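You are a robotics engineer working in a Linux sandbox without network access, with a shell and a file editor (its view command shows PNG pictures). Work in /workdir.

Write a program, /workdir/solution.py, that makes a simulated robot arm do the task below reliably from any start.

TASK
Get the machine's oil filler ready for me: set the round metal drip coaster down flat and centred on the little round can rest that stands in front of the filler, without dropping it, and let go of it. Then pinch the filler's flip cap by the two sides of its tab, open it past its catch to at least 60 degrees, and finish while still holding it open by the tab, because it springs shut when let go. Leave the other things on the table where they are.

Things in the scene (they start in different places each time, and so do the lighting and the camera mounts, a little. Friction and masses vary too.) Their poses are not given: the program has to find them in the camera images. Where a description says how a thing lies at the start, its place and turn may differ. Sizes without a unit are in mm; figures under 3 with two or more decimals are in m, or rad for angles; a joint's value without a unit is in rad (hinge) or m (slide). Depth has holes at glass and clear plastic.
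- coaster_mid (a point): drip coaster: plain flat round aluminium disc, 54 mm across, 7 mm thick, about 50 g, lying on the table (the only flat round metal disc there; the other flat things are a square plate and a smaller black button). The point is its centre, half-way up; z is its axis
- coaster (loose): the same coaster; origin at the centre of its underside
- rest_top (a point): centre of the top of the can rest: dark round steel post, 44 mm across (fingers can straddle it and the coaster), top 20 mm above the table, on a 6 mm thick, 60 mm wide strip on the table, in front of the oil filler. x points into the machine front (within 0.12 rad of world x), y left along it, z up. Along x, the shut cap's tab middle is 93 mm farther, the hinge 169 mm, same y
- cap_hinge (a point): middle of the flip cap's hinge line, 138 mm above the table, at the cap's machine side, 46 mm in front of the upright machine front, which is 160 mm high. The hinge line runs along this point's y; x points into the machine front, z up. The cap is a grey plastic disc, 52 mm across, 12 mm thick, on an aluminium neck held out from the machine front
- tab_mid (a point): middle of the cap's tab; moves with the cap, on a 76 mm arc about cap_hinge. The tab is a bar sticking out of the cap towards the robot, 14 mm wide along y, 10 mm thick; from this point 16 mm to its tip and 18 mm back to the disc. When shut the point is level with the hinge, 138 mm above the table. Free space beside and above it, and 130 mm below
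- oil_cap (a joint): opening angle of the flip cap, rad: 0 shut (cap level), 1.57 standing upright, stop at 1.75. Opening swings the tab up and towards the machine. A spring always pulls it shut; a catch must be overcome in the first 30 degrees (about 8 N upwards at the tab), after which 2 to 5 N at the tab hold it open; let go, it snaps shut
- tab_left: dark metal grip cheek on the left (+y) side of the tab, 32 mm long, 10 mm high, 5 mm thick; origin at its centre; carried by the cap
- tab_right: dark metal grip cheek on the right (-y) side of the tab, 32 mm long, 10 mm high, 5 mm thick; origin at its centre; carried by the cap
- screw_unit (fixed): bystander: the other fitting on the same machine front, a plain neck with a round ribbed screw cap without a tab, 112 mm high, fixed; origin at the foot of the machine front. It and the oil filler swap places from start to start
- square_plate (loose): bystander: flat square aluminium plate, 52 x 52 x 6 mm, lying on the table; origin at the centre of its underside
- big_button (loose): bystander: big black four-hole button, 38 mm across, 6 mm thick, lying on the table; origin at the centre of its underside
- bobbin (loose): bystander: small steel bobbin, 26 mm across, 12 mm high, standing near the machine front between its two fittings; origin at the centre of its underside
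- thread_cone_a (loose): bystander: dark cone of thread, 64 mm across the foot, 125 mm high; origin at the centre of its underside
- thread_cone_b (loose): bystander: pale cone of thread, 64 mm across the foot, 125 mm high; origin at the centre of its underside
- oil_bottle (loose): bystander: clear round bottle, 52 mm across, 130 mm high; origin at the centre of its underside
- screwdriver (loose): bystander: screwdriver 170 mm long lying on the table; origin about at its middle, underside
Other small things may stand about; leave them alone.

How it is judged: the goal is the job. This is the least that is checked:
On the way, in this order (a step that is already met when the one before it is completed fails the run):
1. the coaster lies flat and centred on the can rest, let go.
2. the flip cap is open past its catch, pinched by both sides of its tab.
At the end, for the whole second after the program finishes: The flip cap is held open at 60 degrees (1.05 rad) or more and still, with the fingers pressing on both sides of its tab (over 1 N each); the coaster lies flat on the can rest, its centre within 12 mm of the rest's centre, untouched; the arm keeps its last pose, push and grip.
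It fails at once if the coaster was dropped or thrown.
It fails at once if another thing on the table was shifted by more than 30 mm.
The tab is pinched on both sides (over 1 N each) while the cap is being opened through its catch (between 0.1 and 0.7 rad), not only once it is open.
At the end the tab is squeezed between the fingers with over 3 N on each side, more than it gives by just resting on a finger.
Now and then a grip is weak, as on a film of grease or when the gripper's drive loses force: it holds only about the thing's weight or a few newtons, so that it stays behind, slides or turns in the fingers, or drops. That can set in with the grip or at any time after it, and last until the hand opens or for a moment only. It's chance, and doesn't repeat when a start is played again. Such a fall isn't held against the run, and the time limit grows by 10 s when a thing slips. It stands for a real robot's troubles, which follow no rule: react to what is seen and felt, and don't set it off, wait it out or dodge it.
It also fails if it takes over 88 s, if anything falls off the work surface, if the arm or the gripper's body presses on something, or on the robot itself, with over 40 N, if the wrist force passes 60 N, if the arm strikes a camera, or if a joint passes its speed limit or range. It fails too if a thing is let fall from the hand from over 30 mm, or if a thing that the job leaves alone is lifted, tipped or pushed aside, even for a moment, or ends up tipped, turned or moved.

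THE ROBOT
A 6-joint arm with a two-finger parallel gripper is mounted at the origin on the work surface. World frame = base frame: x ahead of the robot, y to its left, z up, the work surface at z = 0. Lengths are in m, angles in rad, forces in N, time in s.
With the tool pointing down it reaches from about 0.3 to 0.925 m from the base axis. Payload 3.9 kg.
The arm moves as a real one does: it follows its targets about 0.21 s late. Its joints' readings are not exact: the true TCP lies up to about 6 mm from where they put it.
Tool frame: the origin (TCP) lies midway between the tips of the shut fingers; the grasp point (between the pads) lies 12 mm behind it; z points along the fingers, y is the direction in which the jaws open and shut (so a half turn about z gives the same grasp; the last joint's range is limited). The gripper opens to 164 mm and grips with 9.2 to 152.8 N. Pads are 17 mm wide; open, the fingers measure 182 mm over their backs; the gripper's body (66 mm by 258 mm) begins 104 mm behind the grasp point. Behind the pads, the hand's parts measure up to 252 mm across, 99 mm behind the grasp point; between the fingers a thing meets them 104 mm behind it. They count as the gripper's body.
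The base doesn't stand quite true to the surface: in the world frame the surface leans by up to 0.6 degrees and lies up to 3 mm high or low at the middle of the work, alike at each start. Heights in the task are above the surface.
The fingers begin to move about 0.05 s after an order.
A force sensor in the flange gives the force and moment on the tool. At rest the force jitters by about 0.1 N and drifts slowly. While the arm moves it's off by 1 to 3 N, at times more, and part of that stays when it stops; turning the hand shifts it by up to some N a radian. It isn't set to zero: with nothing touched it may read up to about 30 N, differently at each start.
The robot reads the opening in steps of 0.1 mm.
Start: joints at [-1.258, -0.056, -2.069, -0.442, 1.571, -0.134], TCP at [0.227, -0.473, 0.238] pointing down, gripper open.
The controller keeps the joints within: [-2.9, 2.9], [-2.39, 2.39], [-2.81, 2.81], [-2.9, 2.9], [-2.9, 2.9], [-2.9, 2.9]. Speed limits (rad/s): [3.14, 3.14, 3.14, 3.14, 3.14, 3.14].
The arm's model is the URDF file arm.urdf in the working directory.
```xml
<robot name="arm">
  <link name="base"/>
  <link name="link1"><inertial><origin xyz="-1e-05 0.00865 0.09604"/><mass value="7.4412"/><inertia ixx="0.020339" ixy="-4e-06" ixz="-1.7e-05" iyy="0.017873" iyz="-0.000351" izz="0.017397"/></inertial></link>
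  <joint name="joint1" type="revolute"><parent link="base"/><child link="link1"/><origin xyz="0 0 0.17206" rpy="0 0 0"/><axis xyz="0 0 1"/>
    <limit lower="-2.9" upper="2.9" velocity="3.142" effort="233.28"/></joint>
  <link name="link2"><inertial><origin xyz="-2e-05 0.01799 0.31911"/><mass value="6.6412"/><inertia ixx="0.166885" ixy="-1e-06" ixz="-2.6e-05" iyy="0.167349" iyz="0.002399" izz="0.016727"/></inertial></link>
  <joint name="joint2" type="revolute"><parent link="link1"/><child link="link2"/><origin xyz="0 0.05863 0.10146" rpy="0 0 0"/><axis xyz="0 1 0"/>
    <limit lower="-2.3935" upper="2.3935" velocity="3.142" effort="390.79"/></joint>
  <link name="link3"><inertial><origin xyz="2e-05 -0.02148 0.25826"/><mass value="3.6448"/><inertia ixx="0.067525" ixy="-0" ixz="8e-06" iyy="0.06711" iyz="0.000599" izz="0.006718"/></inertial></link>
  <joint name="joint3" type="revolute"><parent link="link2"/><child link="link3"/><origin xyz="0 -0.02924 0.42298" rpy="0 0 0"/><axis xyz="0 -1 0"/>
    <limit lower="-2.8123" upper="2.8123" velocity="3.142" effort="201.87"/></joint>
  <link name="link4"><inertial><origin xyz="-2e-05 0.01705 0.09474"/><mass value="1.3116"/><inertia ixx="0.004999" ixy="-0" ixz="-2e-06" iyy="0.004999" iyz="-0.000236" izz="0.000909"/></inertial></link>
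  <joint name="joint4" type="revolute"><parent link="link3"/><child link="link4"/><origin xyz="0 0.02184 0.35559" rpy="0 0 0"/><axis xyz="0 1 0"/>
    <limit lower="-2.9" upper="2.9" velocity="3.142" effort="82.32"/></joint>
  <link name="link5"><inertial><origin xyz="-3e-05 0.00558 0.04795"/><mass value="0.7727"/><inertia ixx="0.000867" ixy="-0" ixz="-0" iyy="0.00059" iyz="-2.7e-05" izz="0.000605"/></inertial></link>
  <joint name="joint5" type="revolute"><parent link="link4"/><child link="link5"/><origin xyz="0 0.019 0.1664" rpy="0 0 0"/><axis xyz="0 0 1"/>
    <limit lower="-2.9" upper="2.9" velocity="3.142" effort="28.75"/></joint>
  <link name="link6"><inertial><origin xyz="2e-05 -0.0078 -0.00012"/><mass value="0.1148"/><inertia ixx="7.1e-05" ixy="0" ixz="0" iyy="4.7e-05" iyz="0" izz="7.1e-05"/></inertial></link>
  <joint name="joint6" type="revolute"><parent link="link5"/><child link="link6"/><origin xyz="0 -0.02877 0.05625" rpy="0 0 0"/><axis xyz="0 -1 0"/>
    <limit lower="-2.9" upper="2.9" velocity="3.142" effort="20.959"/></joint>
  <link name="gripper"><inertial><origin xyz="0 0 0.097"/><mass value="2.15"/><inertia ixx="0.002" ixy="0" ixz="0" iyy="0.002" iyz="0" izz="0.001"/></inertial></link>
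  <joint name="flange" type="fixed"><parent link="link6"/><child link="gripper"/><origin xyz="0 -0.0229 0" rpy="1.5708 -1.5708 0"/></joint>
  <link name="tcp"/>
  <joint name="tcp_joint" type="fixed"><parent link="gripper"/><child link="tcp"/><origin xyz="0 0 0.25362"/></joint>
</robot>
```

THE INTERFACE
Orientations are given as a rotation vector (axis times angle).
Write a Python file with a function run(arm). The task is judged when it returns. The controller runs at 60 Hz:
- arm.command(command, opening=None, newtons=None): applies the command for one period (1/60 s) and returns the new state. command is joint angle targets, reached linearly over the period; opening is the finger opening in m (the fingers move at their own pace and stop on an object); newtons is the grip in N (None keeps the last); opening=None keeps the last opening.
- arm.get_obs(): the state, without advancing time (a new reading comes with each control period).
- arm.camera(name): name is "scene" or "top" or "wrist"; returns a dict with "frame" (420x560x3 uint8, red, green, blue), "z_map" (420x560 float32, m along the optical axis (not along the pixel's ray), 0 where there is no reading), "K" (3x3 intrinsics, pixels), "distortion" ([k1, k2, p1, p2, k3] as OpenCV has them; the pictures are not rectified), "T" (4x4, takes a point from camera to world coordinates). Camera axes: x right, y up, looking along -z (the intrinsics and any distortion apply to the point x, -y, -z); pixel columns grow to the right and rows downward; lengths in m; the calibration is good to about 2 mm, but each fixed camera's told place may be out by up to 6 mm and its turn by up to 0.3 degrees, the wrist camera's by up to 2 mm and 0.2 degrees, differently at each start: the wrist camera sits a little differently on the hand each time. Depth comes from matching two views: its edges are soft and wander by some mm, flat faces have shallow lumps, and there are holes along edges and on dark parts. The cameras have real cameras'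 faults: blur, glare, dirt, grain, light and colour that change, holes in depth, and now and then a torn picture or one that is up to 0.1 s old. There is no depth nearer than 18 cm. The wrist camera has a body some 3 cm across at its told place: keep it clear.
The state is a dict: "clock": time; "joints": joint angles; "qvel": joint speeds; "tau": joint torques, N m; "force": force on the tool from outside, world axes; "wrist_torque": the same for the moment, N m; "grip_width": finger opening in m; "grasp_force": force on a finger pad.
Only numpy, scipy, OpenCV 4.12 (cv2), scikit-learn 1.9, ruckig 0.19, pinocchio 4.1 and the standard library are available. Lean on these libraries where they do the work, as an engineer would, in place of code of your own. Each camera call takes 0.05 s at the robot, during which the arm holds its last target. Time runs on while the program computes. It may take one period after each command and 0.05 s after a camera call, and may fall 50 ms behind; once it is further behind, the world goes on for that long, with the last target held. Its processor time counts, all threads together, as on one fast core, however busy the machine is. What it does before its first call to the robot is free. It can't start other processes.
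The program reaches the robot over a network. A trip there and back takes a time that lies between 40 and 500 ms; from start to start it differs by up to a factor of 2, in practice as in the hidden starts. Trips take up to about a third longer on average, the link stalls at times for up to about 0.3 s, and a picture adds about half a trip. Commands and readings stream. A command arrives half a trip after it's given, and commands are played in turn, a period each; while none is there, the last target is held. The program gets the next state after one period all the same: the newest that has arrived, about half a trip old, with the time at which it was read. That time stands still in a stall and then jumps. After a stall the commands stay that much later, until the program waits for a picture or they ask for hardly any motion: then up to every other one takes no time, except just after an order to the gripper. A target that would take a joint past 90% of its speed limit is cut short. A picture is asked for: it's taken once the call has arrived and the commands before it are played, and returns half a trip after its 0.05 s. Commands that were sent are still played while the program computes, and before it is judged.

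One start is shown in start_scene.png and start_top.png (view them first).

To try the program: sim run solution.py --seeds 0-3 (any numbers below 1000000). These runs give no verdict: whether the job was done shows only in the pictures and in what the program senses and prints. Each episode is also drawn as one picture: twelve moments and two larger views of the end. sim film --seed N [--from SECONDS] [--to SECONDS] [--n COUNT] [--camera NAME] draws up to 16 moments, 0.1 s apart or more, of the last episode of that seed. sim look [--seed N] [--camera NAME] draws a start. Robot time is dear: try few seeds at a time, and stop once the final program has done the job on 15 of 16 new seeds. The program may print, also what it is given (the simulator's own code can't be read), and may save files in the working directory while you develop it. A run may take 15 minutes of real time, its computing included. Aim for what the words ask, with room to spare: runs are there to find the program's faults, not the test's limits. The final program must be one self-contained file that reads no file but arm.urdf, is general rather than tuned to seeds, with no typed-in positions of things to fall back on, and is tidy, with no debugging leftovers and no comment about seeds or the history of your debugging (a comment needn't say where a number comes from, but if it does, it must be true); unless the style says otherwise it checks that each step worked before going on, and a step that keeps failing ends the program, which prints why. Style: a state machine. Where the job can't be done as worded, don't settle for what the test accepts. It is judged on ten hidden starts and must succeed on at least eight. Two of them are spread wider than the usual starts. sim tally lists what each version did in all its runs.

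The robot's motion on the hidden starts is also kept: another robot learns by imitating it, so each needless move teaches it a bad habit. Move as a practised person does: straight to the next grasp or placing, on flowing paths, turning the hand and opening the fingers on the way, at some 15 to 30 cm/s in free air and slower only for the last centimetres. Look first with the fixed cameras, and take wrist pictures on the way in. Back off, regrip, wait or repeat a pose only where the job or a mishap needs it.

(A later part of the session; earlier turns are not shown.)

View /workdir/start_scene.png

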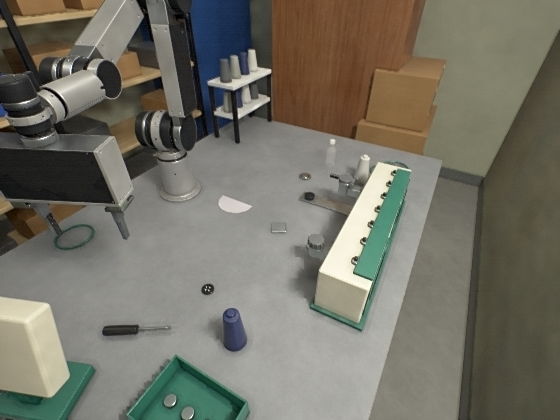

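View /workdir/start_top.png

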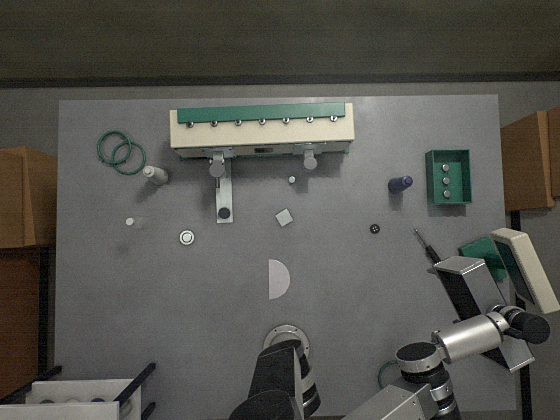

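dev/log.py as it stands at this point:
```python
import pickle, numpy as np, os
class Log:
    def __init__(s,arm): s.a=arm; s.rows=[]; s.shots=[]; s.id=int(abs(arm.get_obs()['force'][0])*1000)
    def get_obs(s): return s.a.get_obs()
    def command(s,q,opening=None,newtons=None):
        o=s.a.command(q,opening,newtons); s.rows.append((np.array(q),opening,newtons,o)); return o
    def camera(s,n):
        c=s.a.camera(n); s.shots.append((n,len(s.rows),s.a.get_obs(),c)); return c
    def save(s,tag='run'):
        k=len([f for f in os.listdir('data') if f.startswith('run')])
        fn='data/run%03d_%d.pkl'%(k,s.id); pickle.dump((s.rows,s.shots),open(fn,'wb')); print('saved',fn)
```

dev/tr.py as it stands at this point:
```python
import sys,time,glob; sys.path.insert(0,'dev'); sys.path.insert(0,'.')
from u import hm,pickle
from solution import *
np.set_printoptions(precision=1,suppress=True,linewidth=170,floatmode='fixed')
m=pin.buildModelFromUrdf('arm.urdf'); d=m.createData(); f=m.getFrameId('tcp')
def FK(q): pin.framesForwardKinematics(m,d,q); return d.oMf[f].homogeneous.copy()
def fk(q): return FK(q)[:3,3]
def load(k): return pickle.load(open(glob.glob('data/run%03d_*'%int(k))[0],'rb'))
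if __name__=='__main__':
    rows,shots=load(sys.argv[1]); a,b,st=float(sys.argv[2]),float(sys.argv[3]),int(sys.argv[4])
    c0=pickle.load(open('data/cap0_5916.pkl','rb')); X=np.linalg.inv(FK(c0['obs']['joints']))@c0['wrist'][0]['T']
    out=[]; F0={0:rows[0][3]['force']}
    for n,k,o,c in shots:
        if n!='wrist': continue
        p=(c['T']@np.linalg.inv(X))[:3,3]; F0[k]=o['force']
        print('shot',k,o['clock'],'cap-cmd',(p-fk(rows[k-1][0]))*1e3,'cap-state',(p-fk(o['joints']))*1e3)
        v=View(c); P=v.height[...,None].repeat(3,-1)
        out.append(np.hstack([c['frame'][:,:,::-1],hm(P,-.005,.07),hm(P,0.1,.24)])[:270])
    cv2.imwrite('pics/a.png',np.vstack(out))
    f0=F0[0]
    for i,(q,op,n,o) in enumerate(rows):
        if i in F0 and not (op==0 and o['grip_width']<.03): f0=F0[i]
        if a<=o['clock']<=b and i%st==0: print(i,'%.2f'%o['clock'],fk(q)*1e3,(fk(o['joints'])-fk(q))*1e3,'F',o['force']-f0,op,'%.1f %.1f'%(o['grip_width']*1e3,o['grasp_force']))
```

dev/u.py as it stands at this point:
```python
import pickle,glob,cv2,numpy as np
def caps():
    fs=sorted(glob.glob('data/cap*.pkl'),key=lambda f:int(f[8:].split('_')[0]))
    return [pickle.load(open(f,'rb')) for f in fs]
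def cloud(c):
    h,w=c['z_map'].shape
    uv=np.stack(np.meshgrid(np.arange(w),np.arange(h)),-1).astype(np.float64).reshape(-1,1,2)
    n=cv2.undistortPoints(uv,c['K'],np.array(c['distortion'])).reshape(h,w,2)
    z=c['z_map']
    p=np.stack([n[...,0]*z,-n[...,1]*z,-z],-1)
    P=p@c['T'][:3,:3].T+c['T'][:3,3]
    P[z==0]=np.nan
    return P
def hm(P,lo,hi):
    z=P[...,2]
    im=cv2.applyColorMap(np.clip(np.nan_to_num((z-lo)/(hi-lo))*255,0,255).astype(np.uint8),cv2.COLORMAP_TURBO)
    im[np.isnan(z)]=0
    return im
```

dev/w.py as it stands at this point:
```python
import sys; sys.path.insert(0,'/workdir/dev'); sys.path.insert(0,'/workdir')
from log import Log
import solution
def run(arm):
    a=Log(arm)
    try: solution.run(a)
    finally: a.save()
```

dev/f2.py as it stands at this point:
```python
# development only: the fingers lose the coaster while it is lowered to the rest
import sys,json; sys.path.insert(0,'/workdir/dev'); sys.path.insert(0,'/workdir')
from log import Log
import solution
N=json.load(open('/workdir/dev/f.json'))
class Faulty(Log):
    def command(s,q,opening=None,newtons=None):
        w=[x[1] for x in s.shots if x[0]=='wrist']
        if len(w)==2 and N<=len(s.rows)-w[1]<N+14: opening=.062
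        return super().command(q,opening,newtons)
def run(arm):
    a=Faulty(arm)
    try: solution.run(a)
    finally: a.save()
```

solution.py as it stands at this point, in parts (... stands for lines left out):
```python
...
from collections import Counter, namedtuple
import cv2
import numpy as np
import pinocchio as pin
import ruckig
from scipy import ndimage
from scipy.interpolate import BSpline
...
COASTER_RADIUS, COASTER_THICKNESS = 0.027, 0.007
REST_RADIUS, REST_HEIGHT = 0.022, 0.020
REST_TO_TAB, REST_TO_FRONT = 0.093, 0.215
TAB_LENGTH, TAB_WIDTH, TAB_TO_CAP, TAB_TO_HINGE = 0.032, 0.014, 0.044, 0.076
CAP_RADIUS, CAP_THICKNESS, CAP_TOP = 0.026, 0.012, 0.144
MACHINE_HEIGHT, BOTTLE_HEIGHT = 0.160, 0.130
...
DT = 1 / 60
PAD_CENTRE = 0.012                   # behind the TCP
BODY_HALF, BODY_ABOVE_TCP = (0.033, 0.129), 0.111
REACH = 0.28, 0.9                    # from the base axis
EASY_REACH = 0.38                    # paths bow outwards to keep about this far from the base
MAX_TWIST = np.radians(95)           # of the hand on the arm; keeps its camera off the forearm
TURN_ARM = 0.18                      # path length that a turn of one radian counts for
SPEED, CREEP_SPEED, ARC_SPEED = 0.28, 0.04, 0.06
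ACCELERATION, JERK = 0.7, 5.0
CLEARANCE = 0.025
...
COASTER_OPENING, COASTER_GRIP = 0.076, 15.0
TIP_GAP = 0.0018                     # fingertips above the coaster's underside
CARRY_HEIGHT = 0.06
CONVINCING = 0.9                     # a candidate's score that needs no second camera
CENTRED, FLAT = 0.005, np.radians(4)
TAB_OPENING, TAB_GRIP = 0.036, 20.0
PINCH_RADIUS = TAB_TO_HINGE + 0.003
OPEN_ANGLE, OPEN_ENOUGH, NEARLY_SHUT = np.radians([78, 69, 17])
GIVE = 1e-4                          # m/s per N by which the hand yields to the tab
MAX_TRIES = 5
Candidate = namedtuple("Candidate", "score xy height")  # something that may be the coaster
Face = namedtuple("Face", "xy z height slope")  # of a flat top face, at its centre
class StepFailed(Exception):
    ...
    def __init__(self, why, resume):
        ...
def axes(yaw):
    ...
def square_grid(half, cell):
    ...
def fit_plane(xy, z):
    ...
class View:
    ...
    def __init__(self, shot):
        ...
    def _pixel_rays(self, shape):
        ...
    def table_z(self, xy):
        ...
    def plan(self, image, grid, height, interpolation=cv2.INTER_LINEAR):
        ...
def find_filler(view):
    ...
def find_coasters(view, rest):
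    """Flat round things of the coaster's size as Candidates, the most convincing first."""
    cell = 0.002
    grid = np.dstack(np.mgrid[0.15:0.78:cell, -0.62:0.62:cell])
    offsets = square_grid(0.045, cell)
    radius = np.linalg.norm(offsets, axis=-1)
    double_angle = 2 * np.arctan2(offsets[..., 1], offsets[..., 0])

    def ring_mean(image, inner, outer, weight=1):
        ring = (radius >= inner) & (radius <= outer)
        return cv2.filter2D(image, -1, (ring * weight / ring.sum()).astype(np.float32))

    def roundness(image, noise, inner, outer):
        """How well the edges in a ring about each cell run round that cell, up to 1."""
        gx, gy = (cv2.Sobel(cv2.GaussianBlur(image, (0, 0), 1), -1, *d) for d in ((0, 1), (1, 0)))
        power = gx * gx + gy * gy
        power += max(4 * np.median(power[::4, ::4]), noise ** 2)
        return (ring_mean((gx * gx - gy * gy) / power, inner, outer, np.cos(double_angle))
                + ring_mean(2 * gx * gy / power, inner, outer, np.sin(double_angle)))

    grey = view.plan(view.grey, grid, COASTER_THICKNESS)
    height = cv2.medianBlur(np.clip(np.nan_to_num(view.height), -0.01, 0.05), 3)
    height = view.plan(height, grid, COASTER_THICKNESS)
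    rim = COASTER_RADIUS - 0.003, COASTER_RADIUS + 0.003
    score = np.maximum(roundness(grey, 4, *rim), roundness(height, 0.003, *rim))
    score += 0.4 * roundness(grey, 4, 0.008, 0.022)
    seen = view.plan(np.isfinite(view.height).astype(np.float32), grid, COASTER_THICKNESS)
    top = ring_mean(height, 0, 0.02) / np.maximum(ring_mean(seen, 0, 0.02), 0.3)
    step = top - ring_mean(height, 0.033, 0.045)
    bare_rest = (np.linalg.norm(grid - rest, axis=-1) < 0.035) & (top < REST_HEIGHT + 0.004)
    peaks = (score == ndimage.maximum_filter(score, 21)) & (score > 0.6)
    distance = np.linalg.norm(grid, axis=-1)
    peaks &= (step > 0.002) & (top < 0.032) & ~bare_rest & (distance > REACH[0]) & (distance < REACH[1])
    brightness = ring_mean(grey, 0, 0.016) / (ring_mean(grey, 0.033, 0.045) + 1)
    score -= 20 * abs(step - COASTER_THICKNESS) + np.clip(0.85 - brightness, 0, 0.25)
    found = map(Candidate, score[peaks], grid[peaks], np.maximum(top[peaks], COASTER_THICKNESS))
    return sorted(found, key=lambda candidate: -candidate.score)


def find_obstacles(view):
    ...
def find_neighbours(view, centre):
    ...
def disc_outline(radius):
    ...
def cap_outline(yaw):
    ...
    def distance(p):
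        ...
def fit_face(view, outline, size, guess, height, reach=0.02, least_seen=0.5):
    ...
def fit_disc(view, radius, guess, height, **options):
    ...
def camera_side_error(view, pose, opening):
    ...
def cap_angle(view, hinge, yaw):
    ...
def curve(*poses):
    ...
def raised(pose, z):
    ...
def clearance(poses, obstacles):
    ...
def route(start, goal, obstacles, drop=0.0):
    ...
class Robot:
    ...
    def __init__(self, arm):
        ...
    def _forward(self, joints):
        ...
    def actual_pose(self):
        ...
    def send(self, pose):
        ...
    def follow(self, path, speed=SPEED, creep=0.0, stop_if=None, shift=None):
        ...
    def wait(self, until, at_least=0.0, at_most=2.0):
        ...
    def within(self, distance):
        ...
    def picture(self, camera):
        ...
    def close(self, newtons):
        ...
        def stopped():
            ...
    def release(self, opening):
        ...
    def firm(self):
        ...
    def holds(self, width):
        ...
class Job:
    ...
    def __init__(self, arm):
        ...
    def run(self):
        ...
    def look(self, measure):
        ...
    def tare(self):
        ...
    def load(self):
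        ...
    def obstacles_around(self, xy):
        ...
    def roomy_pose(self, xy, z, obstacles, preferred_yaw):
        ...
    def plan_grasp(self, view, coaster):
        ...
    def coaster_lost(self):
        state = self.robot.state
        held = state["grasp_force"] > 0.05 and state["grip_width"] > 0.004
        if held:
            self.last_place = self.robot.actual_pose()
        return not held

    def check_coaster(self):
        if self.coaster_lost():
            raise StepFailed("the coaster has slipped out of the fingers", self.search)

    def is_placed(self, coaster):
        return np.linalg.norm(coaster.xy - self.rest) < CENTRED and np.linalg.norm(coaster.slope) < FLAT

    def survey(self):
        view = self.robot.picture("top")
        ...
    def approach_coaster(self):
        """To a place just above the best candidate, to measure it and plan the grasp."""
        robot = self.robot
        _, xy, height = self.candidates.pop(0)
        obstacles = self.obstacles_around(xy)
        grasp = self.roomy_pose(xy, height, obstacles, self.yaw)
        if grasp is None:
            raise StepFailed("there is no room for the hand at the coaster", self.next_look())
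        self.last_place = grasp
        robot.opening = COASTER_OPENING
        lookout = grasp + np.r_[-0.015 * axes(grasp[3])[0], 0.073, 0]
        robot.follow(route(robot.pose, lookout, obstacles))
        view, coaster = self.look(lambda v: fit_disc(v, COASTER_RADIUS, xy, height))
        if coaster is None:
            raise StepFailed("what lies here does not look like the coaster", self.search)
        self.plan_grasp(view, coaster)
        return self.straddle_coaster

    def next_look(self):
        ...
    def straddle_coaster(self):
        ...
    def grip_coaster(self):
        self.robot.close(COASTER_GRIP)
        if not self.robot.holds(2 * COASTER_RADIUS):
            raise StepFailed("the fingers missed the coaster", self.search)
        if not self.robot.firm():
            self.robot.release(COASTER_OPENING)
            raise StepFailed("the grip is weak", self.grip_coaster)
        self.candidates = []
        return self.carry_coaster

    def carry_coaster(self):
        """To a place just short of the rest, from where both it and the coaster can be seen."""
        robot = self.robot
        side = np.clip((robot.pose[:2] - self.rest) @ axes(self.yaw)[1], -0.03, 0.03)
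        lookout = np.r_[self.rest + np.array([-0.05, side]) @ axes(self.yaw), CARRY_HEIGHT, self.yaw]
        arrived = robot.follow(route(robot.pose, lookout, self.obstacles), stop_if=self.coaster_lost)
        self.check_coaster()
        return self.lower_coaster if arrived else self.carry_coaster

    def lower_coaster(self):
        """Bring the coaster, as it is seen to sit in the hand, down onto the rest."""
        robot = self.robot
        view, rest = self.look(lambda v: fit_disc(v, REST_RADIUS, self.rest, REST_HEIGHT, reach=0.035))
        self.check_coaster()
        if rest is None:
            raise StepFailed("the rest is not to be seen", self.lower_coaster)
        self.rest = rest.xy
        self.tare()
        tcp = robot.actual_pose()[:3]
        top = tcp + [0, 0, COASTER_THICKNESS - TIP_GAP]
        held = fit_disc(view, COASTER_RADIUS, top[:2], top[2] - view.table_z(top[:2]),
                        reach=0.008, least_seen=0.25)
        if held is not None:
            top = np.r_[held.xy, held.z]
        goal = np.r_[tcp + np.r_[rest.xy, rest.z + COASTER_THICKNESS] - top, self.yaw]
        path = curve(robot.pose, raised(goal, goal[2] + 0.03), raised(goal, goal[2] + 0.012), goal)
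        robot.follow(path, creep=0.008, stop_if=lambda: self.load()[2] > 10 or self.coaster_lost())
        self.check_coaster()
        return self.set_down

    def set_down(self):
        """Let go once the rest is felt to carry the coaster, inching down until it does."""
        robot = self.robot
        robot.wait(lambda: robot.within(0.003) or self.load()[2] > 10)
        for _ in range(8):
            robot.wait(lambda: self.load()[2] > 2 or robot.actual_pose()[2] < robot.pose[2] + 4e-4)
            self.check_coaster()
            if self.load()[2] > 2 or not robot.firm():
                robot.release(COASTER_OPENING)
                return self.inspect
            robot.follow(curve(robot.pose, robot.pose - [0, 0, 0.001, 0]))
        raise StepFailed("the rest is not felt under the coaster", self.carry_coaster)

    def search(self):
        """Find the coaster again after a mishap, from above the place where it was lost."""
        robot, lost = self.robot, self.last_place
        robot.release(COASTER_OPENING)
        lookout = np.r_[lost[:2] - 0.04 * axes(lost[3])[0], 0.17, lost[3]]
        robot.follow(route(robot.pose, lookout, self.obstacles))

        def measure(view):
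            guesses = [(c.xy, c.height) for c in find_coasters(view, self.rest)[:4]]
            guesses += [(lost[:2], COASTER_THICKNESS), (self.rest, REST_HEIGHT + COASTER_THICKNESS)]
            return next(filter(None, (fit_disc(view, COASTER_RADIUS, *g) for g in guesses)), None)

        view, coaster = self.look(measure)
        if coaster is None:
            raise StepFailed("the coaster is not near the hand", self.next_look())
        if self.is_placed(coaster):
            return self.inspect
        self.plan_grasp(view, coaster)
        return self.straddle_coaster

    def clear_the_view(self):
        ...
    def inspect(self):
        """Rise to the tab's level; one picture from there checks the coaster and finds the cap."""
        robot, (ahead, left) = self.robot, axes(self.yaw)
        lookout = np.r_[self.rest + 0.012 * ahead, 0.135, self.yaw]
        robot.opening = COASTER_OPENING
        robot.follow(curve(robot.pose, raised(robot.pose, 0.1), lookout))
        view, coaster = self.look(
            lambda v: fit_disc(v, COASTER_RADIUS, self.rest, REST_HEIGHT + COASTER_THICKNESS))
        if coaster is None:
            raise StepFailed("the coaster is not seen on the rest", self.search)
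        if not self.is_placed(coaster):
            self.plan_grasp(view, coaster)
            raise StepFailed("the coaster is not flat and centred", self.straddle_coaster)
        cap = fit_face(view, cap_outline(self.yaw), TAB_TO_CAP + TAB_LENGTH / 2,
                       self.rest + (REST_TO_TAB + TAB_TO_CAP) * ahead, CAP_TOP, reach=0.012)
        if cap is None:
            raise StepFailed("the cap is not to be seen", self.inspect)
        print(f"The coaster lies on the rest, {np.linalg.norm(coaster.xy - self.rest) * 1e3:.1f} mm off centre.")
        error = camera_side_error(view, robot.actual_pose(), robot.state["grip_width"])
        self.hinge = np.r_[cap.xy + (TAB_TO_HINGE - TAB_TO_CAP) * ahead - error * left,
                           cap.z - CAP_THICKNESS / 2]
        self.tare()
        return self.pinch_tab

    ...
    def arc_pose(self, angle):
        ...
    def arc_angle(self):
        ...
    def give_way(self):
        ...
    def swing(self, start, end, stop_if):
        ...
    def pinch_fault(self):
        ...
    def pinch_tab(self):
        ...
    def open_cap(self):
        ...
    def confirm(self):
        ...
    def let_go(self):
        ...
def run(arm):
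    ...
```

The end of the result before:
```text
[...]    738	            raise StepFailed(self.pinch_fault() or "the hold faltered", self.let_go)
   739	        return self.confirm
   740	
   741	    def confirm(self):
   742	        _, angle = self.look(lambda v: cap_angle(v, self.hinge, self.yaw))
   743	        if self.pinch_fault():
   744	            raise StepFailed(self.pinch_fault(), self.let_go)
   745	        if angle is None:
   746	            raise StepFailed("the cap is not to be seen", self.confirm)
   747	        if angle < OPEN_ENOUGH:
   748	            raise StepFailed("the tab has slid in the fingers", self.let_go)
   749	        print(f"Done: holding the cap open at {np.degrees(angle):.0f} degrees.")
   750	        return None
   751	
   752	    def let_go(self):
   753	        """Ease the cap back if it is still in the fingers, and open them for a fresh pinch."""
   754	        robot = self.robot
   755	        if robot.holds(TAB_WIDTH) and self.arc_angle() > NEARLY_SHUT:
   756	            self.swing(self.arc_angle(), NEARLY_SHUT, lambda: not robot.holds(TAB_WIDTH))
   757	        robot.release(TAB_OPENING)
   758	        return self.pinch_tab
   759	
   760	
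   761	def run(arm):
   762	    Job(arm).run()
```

```bash
cd /workdir; python - <<'E'
s=open('solution.py').read()
def rep(a,b):
    global s
    assert s.count(a)==1,a
    s=s.replace(a,b)
def between(a,b,new):
    global s
    i=s.index(a); j=s.index(b,i); s=s[:i]+new+s[j:]
rep('''    def check_coaster(self):
        if self.coaster_lost():
            raise StepFailed("the coaster has slipped out of the fingers", self.search)
''','''    def check_coaster(self, otherwise):
        if self.coaster_lost():
            raise StepFailed("the coaster has slipped out of the fingers", otherwise)
''')
between('    def carry_coaster(','    def search(','''    def carry_coaster(self):
        """To a place just short of the rest, from where both it and the coaster can be seen."""
        robot, (ahead, left) = self.robot, axes(self.yaw)
        side = np.clip((robot.pose[:2] - self.rest) @ left, -0.03, 0.03)
        lookout = np.r_[self.rest - 0.05 * ahead + side * left, CARRY_HEIGHT, self.yaw]
        was_firm = robot.firm()
        arrived = robot.follow(route(robot.pose, lookout, self.obstacles),
                               stop_if=lambda: self.coaster_lost() or (was_firm and not robot.firm()))
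        if not arrived:
            robot.wait(lambda: self.coaster_lost() or robot.within(0.012))
        self.check_coaster(self.search)
        return self.lower_coaster if arrived else self.carry_coaster

    def touches_rest(self, newtons):
        self.check_coaster(self.back_off)
        return self.load()[2] > newtons

    def lower_coaster(self):
        """Bring the coaster, as it is seen to sit in the hand, down onto the rest."""
        robot = self.robot
        view, rest = self.look(lambda v: fit_disc(v, REST_RADIUS, self.rest, REST_HEIGHT, reach=0.035))
        self.check_coaster(self.search)
        if rest is None:
            raise StepFailed("the rest is not to be seen", self.lower_coaster)
        self.rest = rest.xy
        self.tare()
        tcp = robot.actual_pose()[:3]
        top = tcp + [0, 0, COASTER_THICKNESS - TIP_GAP]
        held = fit_disc(view, COASTER_RADIUS, top[:2], top[2] - view.table_z(top[:2]),
                        reach=0.008, least_seen=0.25)
        if held is not None:
            top = np.r_[held.xy, held.z]
        goal = np.r_[tcp + np.r_[rest.xy, rest.z + COASTER_THICKNESS] - top, self.yaw]
        path = curve(robot.pose, raised(goal, goal[2] + 0.03), raised(goal, goal[2] + 0.012), goal)
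        robot.follow(path, creep=0.008, stop_if=lambda: self.touches_rest(10))
        robot.wait(lambda: self.touches_rest(10) or robot.within(0.003))
        return self.set_down

    def set_down(self):
        """Let go once the rest is felt to carry the coaster, inching down until it does."""
        robot = self.robot
        for _ in range(8):
            robot.wait(lambda: self.touches_rest(2) or robot.actual_pose()[2] < robot.pose[2] + 4e-4)
            if self.touches_rest(2) or not robot.firm():
                robot.release(COASTER_OPENING)
                return self.inspect
            robot.follow(curve(robot.pose, robot.pose - [0, 0, 0.001, 0]))
        raise StepFailed("the rest is not felt under the coaster", self.carry_coaster)

    def back_off(self):
        """Lift the empty fingers at once, before they come down on the fallen coaster."""
        robot = self.robot
        robot.opening = COASTER_OPENING
        for pose in np.linspace(robot.pose, robot.pose + [0, 0, 0.024, 0], 7)[1:]:
            robot.send(pose)
        return self.search

''')
rep('''        robot.release(COASTER_OPENING)
        lookout = np.r_[lost[:2]''','''        robot.opening = COASTER_OPENING
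        if robot.state["grasp_force"] > 0.05:
            robot.release(COASTER_OPENING)
        lookout = np.r_[lost[:2]''')
rep('''        print(f"The coaster lies on the rest, {np.linalg.norm(coaster.xy - self.rest) * 1e3:.1f} mm off centre.")
''','''        offset = np.linalg.norm(coaster.xy - self.rest)
        print(f"The coaster lies on the rest, {offset * 1000:.1f} mm off centre.")
''')
rep('''    peaks &= (step > 0.002) & (top < 0.032) & ~bare_rest & (distance > REACH[0]) & (distance < REACH[1])
''','''    peaks &= (distance > REACH[0]) & (distance < REACH[1])
    peaks &= (step > 0.002) & (top < 0.032) & ~bare_rest
''')
open('solution.py','w').write(s)
E
cat > dev/f3.py <<'E'
# development only: the fingers lose the coaster a few mm above the rest
import sys,json; sys.path.insert(0,'/workdir/dev'); sys.path.insert(0,'/workdir')
from log import Log
import solution
N=json.load(open('/workdir/dev/f.json'))
class Faulty(Log):
    def command(s,q,opening=None,newtons=None):
        w=[x[1] for x in s.shots if x[0]=='wrist']
        if len(w)==2 and N<=len(s.rows)-w[1]<N+6 and opening==0: opening=.058
        return super().command(q,opening,newtons)
def run(arm):
    a=Faulty(arm)
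    try: solution.run(a)
    finally: a.save()
E
echo 48 > dev/f.json; sim run dev/f3.py --seeds 3-3; python dev/tr.py 11 7.5 11 3 | cut -c1-120
```

```text
seed 3: ran (17.85 s, 0.36 s of it while the program computed)
  peaks (forces smoothed over 0.04 s; joint_speed as a share of its limit): {'wrist_N': 24.7, 'joint_speed': 0.35}
  printed:
    In lower_coaster: the coaster has slipped out of the fingers; going on with back_off.
    The coaster lies on the rest, 4.0 mm off centre.
    Done: holding the cap open at 77 degrees.
    saved data/run011_5327.pkl
seed 3 drawn, picture: /workdir/pics/film_20_3.png
1 run
shot 168 3.4917 cap-cmd [-0.3 -0.4  0.2] cap-state [-0.2 -0.2  0.1]
shot 388 7.55 cap-cmd [ 0.4  0.6 -0.1] cap-state [ 0.2  0.4 -0.1]
shot 543 10.4417 cap-cmd [ 0.2  0.2 -0.7] cap-state [ 0.2  0.1 -0.4]
shot 614 12.0333 cap-cmd [-0.4 -0.1  0.3] cap-state [-0.2 -0.0  0.1]
shot 860 16.4667 cap-cmd [-1.0  0.2 -0.9] cap-state [-0.2 -0.0 -0.1]
390 7.60 [ 371.0 -230.3   60.0] [-0.0  0.2 -0.0] F [-0.1 -0.1  0.4] 0.0 53.1 15.0
393 7.64 [ 371.7 -230.6   59.9] [-0.7  0.5  0.1] F [-0.2 -0.1  0.2] 0.0 53.1 15.0
396 7.68 [ 373.4 -231.4   59.6] [-2.5  1.3  0.4] F [-0.2  0.2  0.6] 0.0 53.1 15.0
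399 7.74 [ 376.7 -232.9   59.1] [-5.8  2.7  0.9] F [ 0.1 -0.1  0.3] 0.0 53.1 15.0
402 7.80 [ 381.6 -235.1   58.3] [-10.7   4.9   1.7] F [ 0.0 -0.2  0.2] 0.0 53.1 15.0
405 7.85 [ 388.0 -238.0   57.2] [-17.1   7.8   2.8] F [0.2 0.0 0.3] 0.0 53.1 15.0
408 7.90 [ 395.5 -241.4   55.7] [-24.6  11.3   4.3] F [-0.2  0.1  0.8] 0.0 53.1 15.0
411 7.95 [ 403.5 -245.1   53.8] [-32.4  14.8   5.9] F [-1.2  0.6  0.5] 0.0 53.1 15.0
414 8.00 [ 411.4 -248.7   51.5] [-39.1  17.6   8.1] F [-1.7  0.6  0.5] 0.0 53.1 15.0
417 8.04 [ 418.4 -251.9   48.5] [-44.2  19.8  11.0] F [-1.6  0.5  0.9] 0.0 53.1 15.0
420 8.11 [ 422.9 -253.9   43.7] [-43.8  19.5  15.2] F [-1.5 -0.0  1.6] 0.0 53.1 15.0
423 8.15 [ 422.9 -253.9   38.3] [-39.9  17.7  20.0] F [-1.3  0.3  0.8] 0.0 53.1 15.0
426 8.20 [ 422.9 -253.9   34.6] [-34.5  15.2  22.7] F [-1.7 -0.3  0.6] 0.0 53.1 15.0
429 8.25 [ 422.9 -253.9   32.0] [-28.4  12.4  23.9] F [-1.2  0.5  0.8] 0.0 53.1 15.0
432 8.30 [ 422.9 -253.9   30.0] [-22.2   9.6  24.2] F [-0.7 -0.2  2.4] 0.0 53.1 15.0
435 8.35 [ 422.9 -253.9   28.0] [-16.4   7.0  23.7] F [ 0.9 -0.5  1.5] 0.0 53.1 15.0
438 8.40 [ 422.9 -253.9   26.0] [-11.5   4.7  22.6] F [ 0.4 -1.8  1.6] 0.058 53.1 15.0
441 8.44 [ 422.9 -253.9   24.1] [-8.5  3.4 21.5] F [ 0.6 -0.4  1.1] 0.058 53.1 15.0
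444 8.50 [ 422.9 -253.9   22.8] [-5.5  2.1 18.7] F [ 0.2 -0.6  0.5] 0.0 53.1 15.0
447 8.55 [ 422.9 -253.9   22.4] [-3.8  1.4 15.8] F [ 0.3 -0.6  0.2] 0.0 53.1 15.0
450 8.61 [ 422.9 -253.9   22.3] [-2.4  0.9 12.4] F [ 0.2 -0.2  0.7] 0.0 54.2 0.0
453 8.65 [ 422.9 -253.9   34.3] [-1.7  0.6 -1.7] F [ 0.2 -0.0  1.6] 0.076 56.4 0.0
456 8.70 [ 422.9 -253.9   46.3] [ -1.1   0.3 -16.1] F [-0.3 -0.1  1.2] 0.076 56.9 0.0
459 8.75 [ 422.9 -253.9   46.4] [ -0.6   0.1 -18.2] F [-0.5  0.1  1.0] 0.076 52.8 0.0
462 8.80 [ 422.9 -253.9   47.2] [  0.4  -0.3 -20.0] F [-4.7  5.8 30.9] 0.076 47.1 19.0
465 8.85 [ 422.8 -253.9   49.1] [  2.2  -1.4 -21.3] F [ 0.1  2.6 22.3] 0.076 43.5 9.6
468 8.90 [ 422.4 -253.9   52.8] [  1.8  -0.8 -24.6] F [-0.1 -0.8 -1.0] 0.076 48.0 0.3
471 8.94 [ 421.4 -253.9   58.1] [  1.5   0.2 -28.4] F [-0.4  0.5 -1.2] 0.076 53.4 0.0
474 9.00 [ 419.7 -253.9   65.1] [  3.0   0.3 -31.1] F [ 0.4 -0.5  0.7] 0.076 61.7 0.0
477 9.04 [ 417.2 -253.9   73.6] [  5.8   0.0 -36.5] F [-0.0  0.3  1.0] 0.076 67.7 0.0
480 9.10 [ 413.6 -253.8   83.7] [  9.4  -0.1 -42.6] F [ 0.5 -0.2  0.8] 0.076 73.6 0.0
483 9.16 [ 409.3 -253.8   94.9] [ 13.6  -0.0 -50.1] F [-0.1 -0.5  0.2] 0.076 75.3 0.0
486 9.20 [ 404.6 -253.7  106.7] [ 18.0   0.1 -59.0] F [-0.2 -0.5 -0.1] 0.076 75.7 0.0
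489 9.25 [ 400.0 -253.7  118.7] [ 22.1   0.3 -66.7] F [ 0.0 -0.1  0.1] 0.076 75.9 0.0
492 9.30 [ 395.5 -253.6  130.2] [ 25.6   0.3 -72.9] F [ 0.1 -0.2  0.2] 0.076 76.0 0.0
495 9.35 [ 391.4 -253.6  140.6] [ 28.0   0.3 -76.8] F [-0.0 -0.1 -0.5] 0.076 76.0 0.0
498 9.40 [ 387.9 -253.6  149.5] [ 29.3   0.2 -77.9] F [ 0.4 -0.4 -0.0] 0.076 76.0 0.0
501 9.45 [ 385.1 -253.5  156.8] [ 29.3   0.0 -76.2] F [-0.3 -0.9  0.4] 0.076 76.0 0.0
504 9.50 [ 382.9 -253.5  162.4] [ 28.3  -0.1 -72.0] F [ 0.9 -1.2  1.1] 0.076 76.0 0.0
507 9.55 [ 381.4 -253.5  166.4] [ 26.3  -0.3 -65.5] F [-0.0 -0.8  0.8] 0.076 76.0 0.0
510 9.60 [ 380.4 -253.5  168.7] [ 23.4  -0.5 -57.3] F [-0.2 -0.6  1.6] 0.076 76.0 0.0
513 9.64 [ 380.0 -253.5  169.8] [ 20.7  -0.6 -49.6] F [-0.6  0.4  1.1] 0.076 76.0 0.0
516 9.70 [ 379.9 -253.5  170.0] [ 16.6  -0.6 -38.5] F [-0.6 -0.8  1.8] 0.076 76.0 0.0
519 9.75 [ 379.9 -253.5  170.0] [ 13.2  -0.5 -29.7] F [ 0.3 -0.2  2.1] 0.076 76.0 0.0
522 9.80 [ 379.9 -253.5  170.0] [ 10.2  -0.4 -22.2] F [-0.7 -0.1  2.3] 0.076 76.0 0.0
525 9.85 [ 379.9 -253.5  170.0] [  7.7  -0.3 -16.0] F [-0.5 -0.6  2.1] 0.076 76.0 0.0
528 9.90 [ 379.9 -253.5  170.0] [  5.7  -0.1 -11.2] F [-0.5 -0.6  2.3] 0.076 76.0 0.0
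531 9.95 [ 379.9 -253.5  170.0] [ 4.1  0.0 -7.6] F [-0.1 -0.3  2.2] 0.076 76.0 0.0
534 10.00 [ 379.9 -253.5  170.0] [ 2.9  0.2 -5.2] F [-0.3 -0.2  1.2] 0.076 76.0 0.0
537 10.05 [ 379.9 -253.5  170.0] [ 2.0  0.2 -3.6] F [-0.3  0.1  0.8] 0.076 76.0 0.0
540 10.10 [ 379.9 -253.5  170.0] [ 1.4  0.3 -2.5] F [0.3 0.1 0.8] 0.076 76.0 0.0
543 10.58 [ 379.9 -253.5  170.0] [-0.0  0.0 -0.1] F [0.4 0.2 0.3] 0.076 76.0 0.0
546 10.62 [ 380.1 -253.5  169.9] [-0.2  0.0  0.0] F [ 0.2  0.3 -0.0] 0.076 76.0 0.0
549 10.68 [ 381.1 -253.5  169.3] [-1.1  0.0  0.6] F [0.1 0.2 0.3] 0.076 76.0 0.0
552 10.72 [ 383.2 -253.4  167.9] [-3.3 -0.0  2.0] F [ 0.3  0.2 -0.1] 0.076 76.0 0.0
555 10.78 [ 386.8 -253.4  165.7] [-6.9 -0.1  4.3] F [0.0 0.2 0.1] 0.076 76.0 0.0
558 10.82 [ 391.9 -253.3  162.5] [-11.9  -0.2   7.5] F [0.4 0.2 0.3] 0.076 76.0 0.0
561 10.88 [ 398.2 -253.2  158.5] [-18.2  -0.3  11.5] F [0.2 0.1 0.1] 0.076 76.0 0.0
564 10.93 [ 405.2 -253.1  154.1] [-25.1  -0.4  15.8] F [-0.3  0.2  0.7] 0.076 76.0 0.0
567 10.97 [ 412.4 -253.0  149.5] [-31.7  -0.7  20.0] F [-0.4  0.2  0.6] 0.076 76.0 0.0
```

```bash
cd /workdir; sed -n 193,495p solution.py; awk 'length>105{print FILENAME": "FNR": "length}' solution.py
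```

```text

def find_obstacles(view):
    """Rows (x, y, height) for whatever stands on the table, leaving the robot out."""
    robot = ndimage.binary_dilation(view.height > 0.215, iterations=5)
    height = cv2.medianBlur(np.where(robot, 0, np.nan_to_num(view.height)).astype(np.float32), 5)
    solid = (height > 0.012) & np.isfinite(view.height)
    points = np.c_[view.xy[solid], height[solid]][::3]
    # Clear things leave a hole in the depth that covers both their foot and their middle.
    hole = ndimage.binary_opening(np.isnan(view.height) & ~robot, np.ones((4, 4))).astype(np.float32)
    grid = np.dstack(np.mgrid[0.1:0.85:0.006, -0.7:0.7:0.006])
    clear = (view.plan(hole, grid, 0.02) > 0.5) & (view.plan(hole, grid, 0.06) > 0.5)
    clear = grid[ndimage.binary_opening(clear, np.ones((3, 3)))]
    points = np.r_[points, np.c_[clear, np.full(len(clear), BOTTLE_HEIGHT)]]
    distance = np.linalg.norm(points[:, :2], axis=1)
    return points[(distance > 0.18) & (distance < REACH[1])]


def find_neighbours(view, centre):
    """Rows (x, y, height) for the things, however flat, close around the coaster."""
    height = cv2.medianBlur(np.nan_to_num(view.height), 5)
    distance = np.linalg.norm(view.xy - centre, axis=-1)
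    near = (abs(height - 0.016) < 0.012) & (abs(height - view.height) < 0.002)
    near &= (distance > COASTER_RADIUS + 0.005) & (distance < 0.09)
    return np.c_[view.xy[near], height[near]][::10]


def disc_outline(radius):
    return lambda p: np.linalg.norm(p, axis=-1) - radius


def cap_outline(yaw):
    """Signed distance to the outline of the shut cap and its tab, about the cap's centre."""
    def distance(p):
        from_tab = abs(p @ axes(yaw).T + [TAB_TO_CAP, 0]) - [TAB_LENGTH / 2, TAB_WIDTH / 2]
        return np.minimum(disc_outline(CAP_RADIUS)(p), from_tab.max(axis=-1))
    return distance


def fit_face(view, outline, size, guess, height, reach=0.02, least_seen=0.5):
    """Match a flat top face of known outline to a wrist picture's depth; a Face, or None.

    The outline is slid over the cells that are level with the face, and the face's plane
    is then refitted inside it. `size` bounds the outline, `reach` the error of the guess.
    """
    cell, band, drop = 0.0005, 0.004, COASTER_THICKNESS / 2
    offsets = square_grid(size + band, cell)
    grid = guess + square_grid(size + band + reach, cell)
    plane, headroom = np.array([0, 0, height]), 4 * drop
    for _ in range(3):
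        slope = plane[:2]
        foreshortening = np.eye(2) + np.outer(slope, slope) / (1 + np.sqrt(1 + slope @ slope))
        edge = outline(offsets @ foreshortening)
        inside, around, core = edge < 0, (edge >= 0) & (edge < band), edge < -band
        expected = grid @ slope + plane[2]
        seen = view.plan(view.height, grid, expected, cv2.INTER_NEAREST)
        level, lower = (seen > expected - drop) & (seen < expected + headroom), seen < expected - drop
        template = (inside & ~core).astype(np.float32) - around
        score = cv2.matchTemplate(level.astype(np.float32), template, cv2.TM_CCORR)
        row, column = np.unravel_index(cv2.GaussianBlur(score, (0, 0), 2).argmax(), score.shape)
        window = np.s_[row:row + len(edge), column:column + len(edge)]
        centre, level, lower = grid[window][0, 0] - offsets[0, 0], level[window], lower[window]
        if (core & level).sum() < 0.5 * least_seen * core.sum():
            return None
        plane = fit_plane(grid[window][core & level][::7], seen[window][core & level][::7])
        headroom = drop
    covered = level[inside].sum()
    if covered < least_seen * inside.sum() or lower[inside].sum() + level[around].sum() > 0.1 * covered:
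        return None
    height = plane @ [*centre, 1]
    return Face(centre, view.table_z(centre) + height, height, plane[:2])


def fit_disc(view, radius, guess, height, **options):
    return fit_face(view, disc_outline(radius), radius, guess, height, **options)


def camera_side_error(view, pose, opening):
    """How far to the left of their true places the wrist camera puts the two fingers."""
    p = view.xyz[abs(view.xyz[..., 2] - pose[2] - 0.015) < 0.015]
    x, y = ((p[:, :2] - pose[:2]) @ axes(pose[3]).T).T
    fingers = [y[(abs(x) < 0.015) & (abs(y - side * opening / 2) < 0.012)] for side in (1, -1)]
    if min(map(len, fingers)) < 40:
        return 0.0
    return (np.percentile(fingers[0], 25) + np.percentile(fingers[1], 75)) / 2


def cap_angle(view, hinge, yaw):
    """The cap's opening angle from the points of its top face, or None if it is not seen."""
    p = view.xyz[view.xyz[..., 2] > hinge[2] + CAP_THICKNESS / 4] - hinge
    x, y = (p[:, :2] @ axes(yaw).T).T
    radius = np.hypot(x, p[:, 2])
    on_cap = (abs(y) < 0.015) & (radius > 0.02) & (radius < 0.05) & (x < 0.02)
    if on_cap.sum() < 50:
        return None
    angles = np.arctan2(p[on_cap, 2], -x[on_cap]) - np.arcsin(CAP_THICKNESS / 2 / radius[on_cap])
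    return float(np.median(angles))


# ---------------------------------------------------------------------------- moving

def curve(*poses):
    """Poses along a smooth curve from the first pose to the last, drawn towards the others."""
    degree = min(2, len(poses) - 1)
    knots = np.r_[[0] * degree, np.linspace(0, 1, len(poses) - degree + 1), [1] * degree]
    return BSpline(knots, np.array(poses), degree)(np.linspace(0, 1, 241))


def raised(pose, z):
    return np.array([pose[0], pose[1], max(pose[2], z), pose[3]])


def clearance(poses, obstacles):
    """For each pose, the gap between the obstacles and the fingers or the hand's body."""
    poses = np.atleast_2d(poses)
    if not len(obstacles):
        return np.full(len(poses), np.inf)
    dx, dy, dz = (poses[:, None, i] - obstacles[:, i] for i in range(3))
    cos, sin = np.cos(poses[:, 3:]), np.sin(poses[:, 3:])
    x, y = abs(dx * cos + dy * sin), abs(dy * cos - dx * sin)
    boxes = [((COASTER_RADIUS, 0), -TIP_GAP), ((0.012, COASTER_OPENING / 2 + 0.012), 0),
             (BODY_HALF, BODY_ABOVE_TCP)]
    gaps = [np.maximum(np.maximum(x - half[0], y - half[1]), dz + above) for half, above in boxes]
    return np.min(gaps, axis=(0, 2))


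def route(start, goal, obstacles, drop=0.0):
    """The lowest smooth path that keeps clear of the obstacles, ending `drop` straight down."""
    ends = np.array([start, goal])
    room_at_ends = clearance(ends, obstacles) - 0.002
    least_radius = min(EASY_REACH, *np.linalg.norm(ends[:, :2], axis=1))
    options = []
    for z in np.arange(CARRY_HEIGHT, 0.31, 0.04):
        up, over = raised(start, z), raised(goal, z)
        middle = (up + over) / 2
        middle[:2] *= max(1, least_radius / np.linalg.norm(middle[:2]))
        via = [up] if start[2] < z - 0.01 else []
        via += [middle, over] if goal[2] < z - 0.02 else [middle]
        via += [goal + [0, 0, drop, 0]] if drop else []
        path = curve(start, *via, goal)
        from_ends = np.linalg.norm(path[::6, None, :2] - ends[:, :2], axis=-1)
        wanted = np.minimum(CLEARANCE, (room_at_ends + 0.2 * from_ends).min(axis=1))
        shortfall = (wanted - clearance(path[::6], obstacles)).max()
        if shortfall <= 0:
            return path
        options.append((shortfall + 0.02 * z, path))
    return min(options, key=lambda option: option[0])[1]


class Robot:
    """Streams TCP poses to the arm and keeps its latest state."""

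    def __init__(self, arm):
        self.arm = arm
        self.model = pin.buildModelFromUrdf("arm.urdf")
        self.data = self.model.createData()
        self.tcp = self.model.getFrameId("tcp")
        self.state = arm.get_obs()
        self.joints = np.array(self.state["joints"])
        self.pose = self.actual_pose()
        self.opening = self.grip = None

    def _forward(self, joints):
        pin.framesForwardKinematics(self.model, self.data, joints)
        return self.data.oMf[self.tcp]

    def actual_pose(self):
        tcp = self._forward(self.state["joints"])
        return np.r_[tcp.translation, np.arctan2(tcp.rotation[1, 0], tcp.rotation[0, 0])]

    def send(self, pose):
        """Command one period, aiming at `pose`."""
        rotation = pin.rpy.rpyToMatrix(np.pi, 0, pose[3])
        joints = self.joints
        for _ in range(10):
            tcp = self._forward(joints)
            error = np.r_[pose[:3] - tcp.translation, pin.log3(rotation @ tcp.rotation.T)]
            if np.linalg.norm(error) < 1e-6:
                break
            jacobian = pin.computeFrameJacobian(self.model, self.data, joints, self.tcp,
                                                pin.LOCAL_WORLD_ALIGNED)
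            joints = joints + np.linalg.solve(jacobian, error)
        if np.linalg.norm(error) > 1e-4 or (abs(joints) > self.model.upperPositionLimit - 0.02).any():
            raise StepFailed(f"pose {pose.round(3)} is out of reach", None)
        self.joints, self.pose = joints, pose
        self.state = self.arm.command(joints, self.opening, self.grip)

    def follow(self, path, speed=SPEED, creep=0.0, stop_if=None, shift=None):
        """Follow a path, its last `creep` metres slowly; False if `stop_if` cut it short.

        `shift` gives, each period, an offset to add to the path.
        """
        steps = np.linalg.norm(np.diff(path, axis=0) * [1, 1, 1, TURN_ARM], axis=1)
        along = np.r_[0, np.cumsum(steps)]
        if along[-1] < 1e-4:
            return True
        legs = [(along[-1], 0, CREEP_SPEED if creep else speed)]
        if creep and along[-1] > creep + 0.01:
            legs.insert(0, (along[-1] - creep, CREEP_SPEED, speed))
        timing, now, out = ruckig.Ruckig(1, DT), ruckig.InputParameter(1), ruckig.OutputParameter(1)
        now.max_acceleration, now.max_jerk = [ACCELERATION], [JERK]
        for end, end_speed, top_speed in legs:
            now.target_position, now.target_velocity, now.max_velocity = [end], [end_speed], [top_speed]
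            result, stopped = ruckig.Result.Working, False
            while result == ruckig.Result.Working:
                if stop_if and not stopped and stop_if():
                    stopped = True
                    now.control_interface, now.target_velocity = ruckig.ControlInterface.Velocity, [0]
                result = timing.update(now, out)
                out.pass_to_input(now)
                pose = np.array([np.interp(out.new_position[0], along, column) for column in path.T])
                self.send(pose + shift() if shift else pose)
            if stopped:
                return False
        return True

    def wait(self, until, at_least=0.0, at_most=2.0):
        """Hold the target until the condition is met; False if it is not met in time."""
        for period in range(round(at_most / DT)):
            if period * DT >= at_least and until():
                return True
            self.send(self.pose)
        return False

    def within(self, distance):
        return np.linalg.norm(self.actual_pose()[:3] - self.pose[:3]) < distance

    def picture(self, camera):
        """A view from a camera, taken once the lagging arm has about caught up."""
        if camera == "wrist":
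            self.wait(lambda: self.within(0.012), at_least=0.4)
        view = View(self.arm.camera(camera))
        self.state = self.arm.get_obs()
        return view

    def close(self, newtons):
        """Shut the fingers, once the arm has about arrived, and wait until they have stopped."""
        self.wait(lambda: self.within(0.008), at_least=0.2)
        self.opening, self.grip = 0.0, newtons
        widths = {}

        def stopped():
            widths[self.state["clock"]] = self.state["grip_width"]
            first, *later = widths.values()
            return len(later) >= 3 and np.ptp(later[-3:]) < 3e-4 and later[-1] < first - 0.003

        self.wait(stopped)
        self.wait(self.firm, at_most=0.2)

    def release(self, opening):
        """Open the fingers and wait until they are seen to be well on their way."""
        width = self.state["grip_width"]
        self.opening = opening
        if not self.wait(lambda: self.state["grip_width"] > min(width + 0.004, opening - 0.002)):
            raise StepFailed("the fingers do not open", None)

    def firm(self):
        return self.state["grasp_force"] > 0.4 * self.grip

    def holds(self, width):
        return abs(self.state["grip_width"] - width) < 0.005


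# ---------------------------------------------------------------------------- the job

class Job:
    """The state machine: each state is a method that returns the next state."""

    def __init__(self, arm):
        self.robot = Robot(arm)
        self.home = self.robot.pose
        self.rest = self.yaw = self.hinge = self.obstacles = None
        self.candidates = []         # those the hand has not yet been to
        self.grasp_pose = None
        self.last_place = None       # where the hand last had the coaster, or reached for it
        self.free_force = None       # what the force sensor reads with nothing touched
        self.yielded = np.zeros(2)   # how far the hand has given way: leftwards, outwards

    def run(self):
        state, failures = self.survey, Counter()
        while state:
            try:
                state = state()
            except StepFailed as failure:
                failures[state.__name__] += 1
                if not failure.resume or failures[state.__name__] >= MAX_TRIES:
                    print(f"Giving up in {state.__name__}: {failure}.")
                    return
                print(f"In {state.__name__}: {failure}; going on with {failure.resume.__name__}.")
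                state = failure.resume

    def look(self, measure):
        """A wrist view and what `measure` finds in it, with a second try if that is None."""
        for _ in range(2):
            view = self.robot.picture("wrist")
            found = measure(view)
            if found is not None:
                break
        return view, found

    def tare(self):
        self.free_force = np.array(self.robot.state["force"])

    def load(self):
```

```bash
cd /workdir; cat > dev/marg.py <<'E'
import sys,glob,inspect; sys.path.insert(0,'dev')
from tr import *
from u import caps
import solution as S
src=inspect.getsource(S.fit_face).replace("    if covered < least","    LOG.append((covered/inside.sum(),(lower[inside].sum()+level[around].sum())/covered))\n    if covered < least")
S.LOG=[]; exec(src,S.__dict__)
def st(f):
    S.LOG.clear(); r=f(); return r,('%.2f/%.3f'%S.LOG[-1] if S.LOG else '-')
for f in sorted(glob.glob('data/run*'))[1:]:
    rows,shots=pickle.load(open(f,'rb')); top=View(shots[0][3]); rest,yaw=find_filler(top); c=find_coasters(top,rest)
    ws=[s for s in shots if s[0]=='wrist']; out=[]
    v0=View(ws[0][3]); out.append('coaster '+st(lambda:S.fit_disc(v0,.027,c[0].xy,c[0].height))[1])
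    v=View(ws[-3][3]); r,t=st(lambda:S.fit_disc(v,.022,rest,.02,reach=.035)); out.append('rest '+t)
    p=fk(ws[-3][2]['joints']); out.append('held '+st(lambda:S.fit_disc(v,.027,p[:2],p[2]+.005-v.table_z(p[:2]),reach=.008,least_seen=.25))[1])
    v2=View(ws[-2][3]); out.append('placed '+st(lambda:S.fit_disc(v2,.027,rest,.027))[1]); out.append('cap '+st(lambda:S.fit_face(v2,cap_outline(yaw),.06,rest+.137*axes(yaw)[0],.144,reach=.012))[1])
    for cc in c[1:]:
        for w in ws[:-1]:
            V=View(w[3]); rr,t=st(lambda:S.fit_disc(V,.027,cc.xy,cc.height))
            if t!='-': out.append('other '+t+('!' if rr else ''))
    print(f[5:11],' '.join(out))
# planner on wider coaster places
class Fake:
    def __init__(s,o): s.o=dict(o); s.Q=[o['joints']]
    def get_obs(s): return s.o
    def command(s,q,a=None,b=None): s.Q.append(q); s.o['joints']=q; return s.o
rng=np.random.default_rng(0); res=[]
for c in caps():
    top=View(c['top'][0]); rest,yaw=find_filler(top); ob=find_obstacles(top); n=0
    while n<25:
        xy=rng.uniform([.28,-.5],[.6,.5])
        if np.linalg.norm(ob[:,:2]-xy,axis=1).min()<.055 or np.linalg.norm(xy)<.31 or (xy-rest)@axes(yaw)[0]>.1: continue
        n+=1; a=Fake(c['obs']); J=Job(a); J.rest,J.yaw,J.obstacles=rest,yaw,ob; R=J.robot
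        g=J.roomy_pose(xy,.007,ob,yaw)
        if g is None: print('no room',xy*1e3); continue
        P=[route(R.pose,g+np.r_[-.015*axes(g[3])[0],.073,0],ob)]; P.append(route(P[0][-1],g,ob,.02))
        sd=np.clip((xy-rest)@axes(yaw)[1],-.03,.03); P.append(route(g,np.r_[rest+np.array([-.05,sd])@axes(yaw),.06,yaw],ob))
        for p in P: R.follow(p)
        Q=np.array(a.Q); res.append([*xy*1e3,np.degrees(g[3]-yaw),clearance(g,ob)[0]*1e3,*[clearance(p[::4],ob).min()*1e3 for p in P],P[2][:,2].max()*1e3,abs(np.diff(Q,axis=0)).max()*60,abs(Q[:,2]).max(),abs(Q[:,5]).max()])
res=np.array(res); print('x y turn room c0 c1 c2 ztop qd q3 q6'); print(res.min(0),res.max(0),sep='\n'); print(res[np.argsort(res[:,4:7].min(1))[:8]]); print(res[np.argsort(-res[:,7])[:5]]); print(np.round(res[np.argsort(-res[:,9])[:3]],2).tolist())
E
python dev/marg.py
```

```text
run001 coaster 0.94/0.047 rest 0.91/0.060 held 0.61/0.029 placed 0.92/0.042 cap 0.93/0.054 other 0.49/1.064
run002 coaster 0.96/0.043 rest 0.92/0.030 held 0.58/0.033 placed 0.93/0.032 cap 0.93/0.056 other 0.49/1.026
run003 coaster 0.97/0.031 rest 0.92/0.060 held 0.62/0.028 placed 0.93/0.041 cap 0.94/0.050 other 0.73/0.490
run004 coaster 0.96/0.042 rest 0.93/0.031 held 0.57/0.029 placed 0.93/0.030 cap 0.93/0.052
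run005 coaster 0.95/0.049 rest 0.91/0.025 held 0.51/0.029 placed 0.89/0.040 cap 0.93/0.052 other 0.97/0.137 other 0.34/2.000 other 0.50/0.994
run006 coaster 0.95/0.050 rest 0.90/0.038 held 0.46/0.035 placed 0.91/0.044 cap 0.93/0.055 other 0.96/0.277 other 0.49/1.055 other 0.48/1.088 other 0.22/3.483 other 0.98/0.204 other 0.99/0.162 other 0.97/0.159 other 0.97/0.158
run007 coaster 0.96/0.047 rest 0.91/0.045 held 0.56/0.031 placed 0.92/0.041 cap 0.92/0.052 other 0.50/0.999 other 0.50/1.005
run008 coaster 0.95/0.051 rest 0.90/0.065 held 0.55/0.031 placed 0.92/0.047 cap 0.93/0.054 other 0.50/1.005 other 0.48/1.085 other 0.49/1.030 other 0.48/1.070 other 0.47/1.117
run009 coaster 0.96/0.046 rest 0.94/0.028 held 0.59/0.030 placed 0.93/0.045 cap 0.93/0.042 other 0.51/0.970 other 0.49/1.031
run010 coaster 0.96/0.043 rest 0.92/0.056 held 0.62/0.033 placed 0.93/0.039 cap 0.94/0.052 other 0.73/0.474
run011 coaster 0.96/0.040 rest 0.99/0.245 held - placed 0.93/0.036 cap 0.93/0.055
Traceback (most recent call last):
  File "/workdir/dev/marg.py", line 37, in <module>
    for p in P: R.follow(p)
                ~~~~~~~~^^^
  File "/workdir/solution.py", line 403, in follow
    self.send(pose + shift() if shift else pose)
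    ~~~~~~~~~^^^^^^^^^^^^^^^^^^^^^^^^^^^^^^^^^^^
  File "/workdir/solution.py", line 375, in send
    raise StepFailed(f"pose {pose.round(3)} is out of reach", None)
solution.StepFailed: pose [ 0.4  0.1  0.0 -0.1] is out of reach
```

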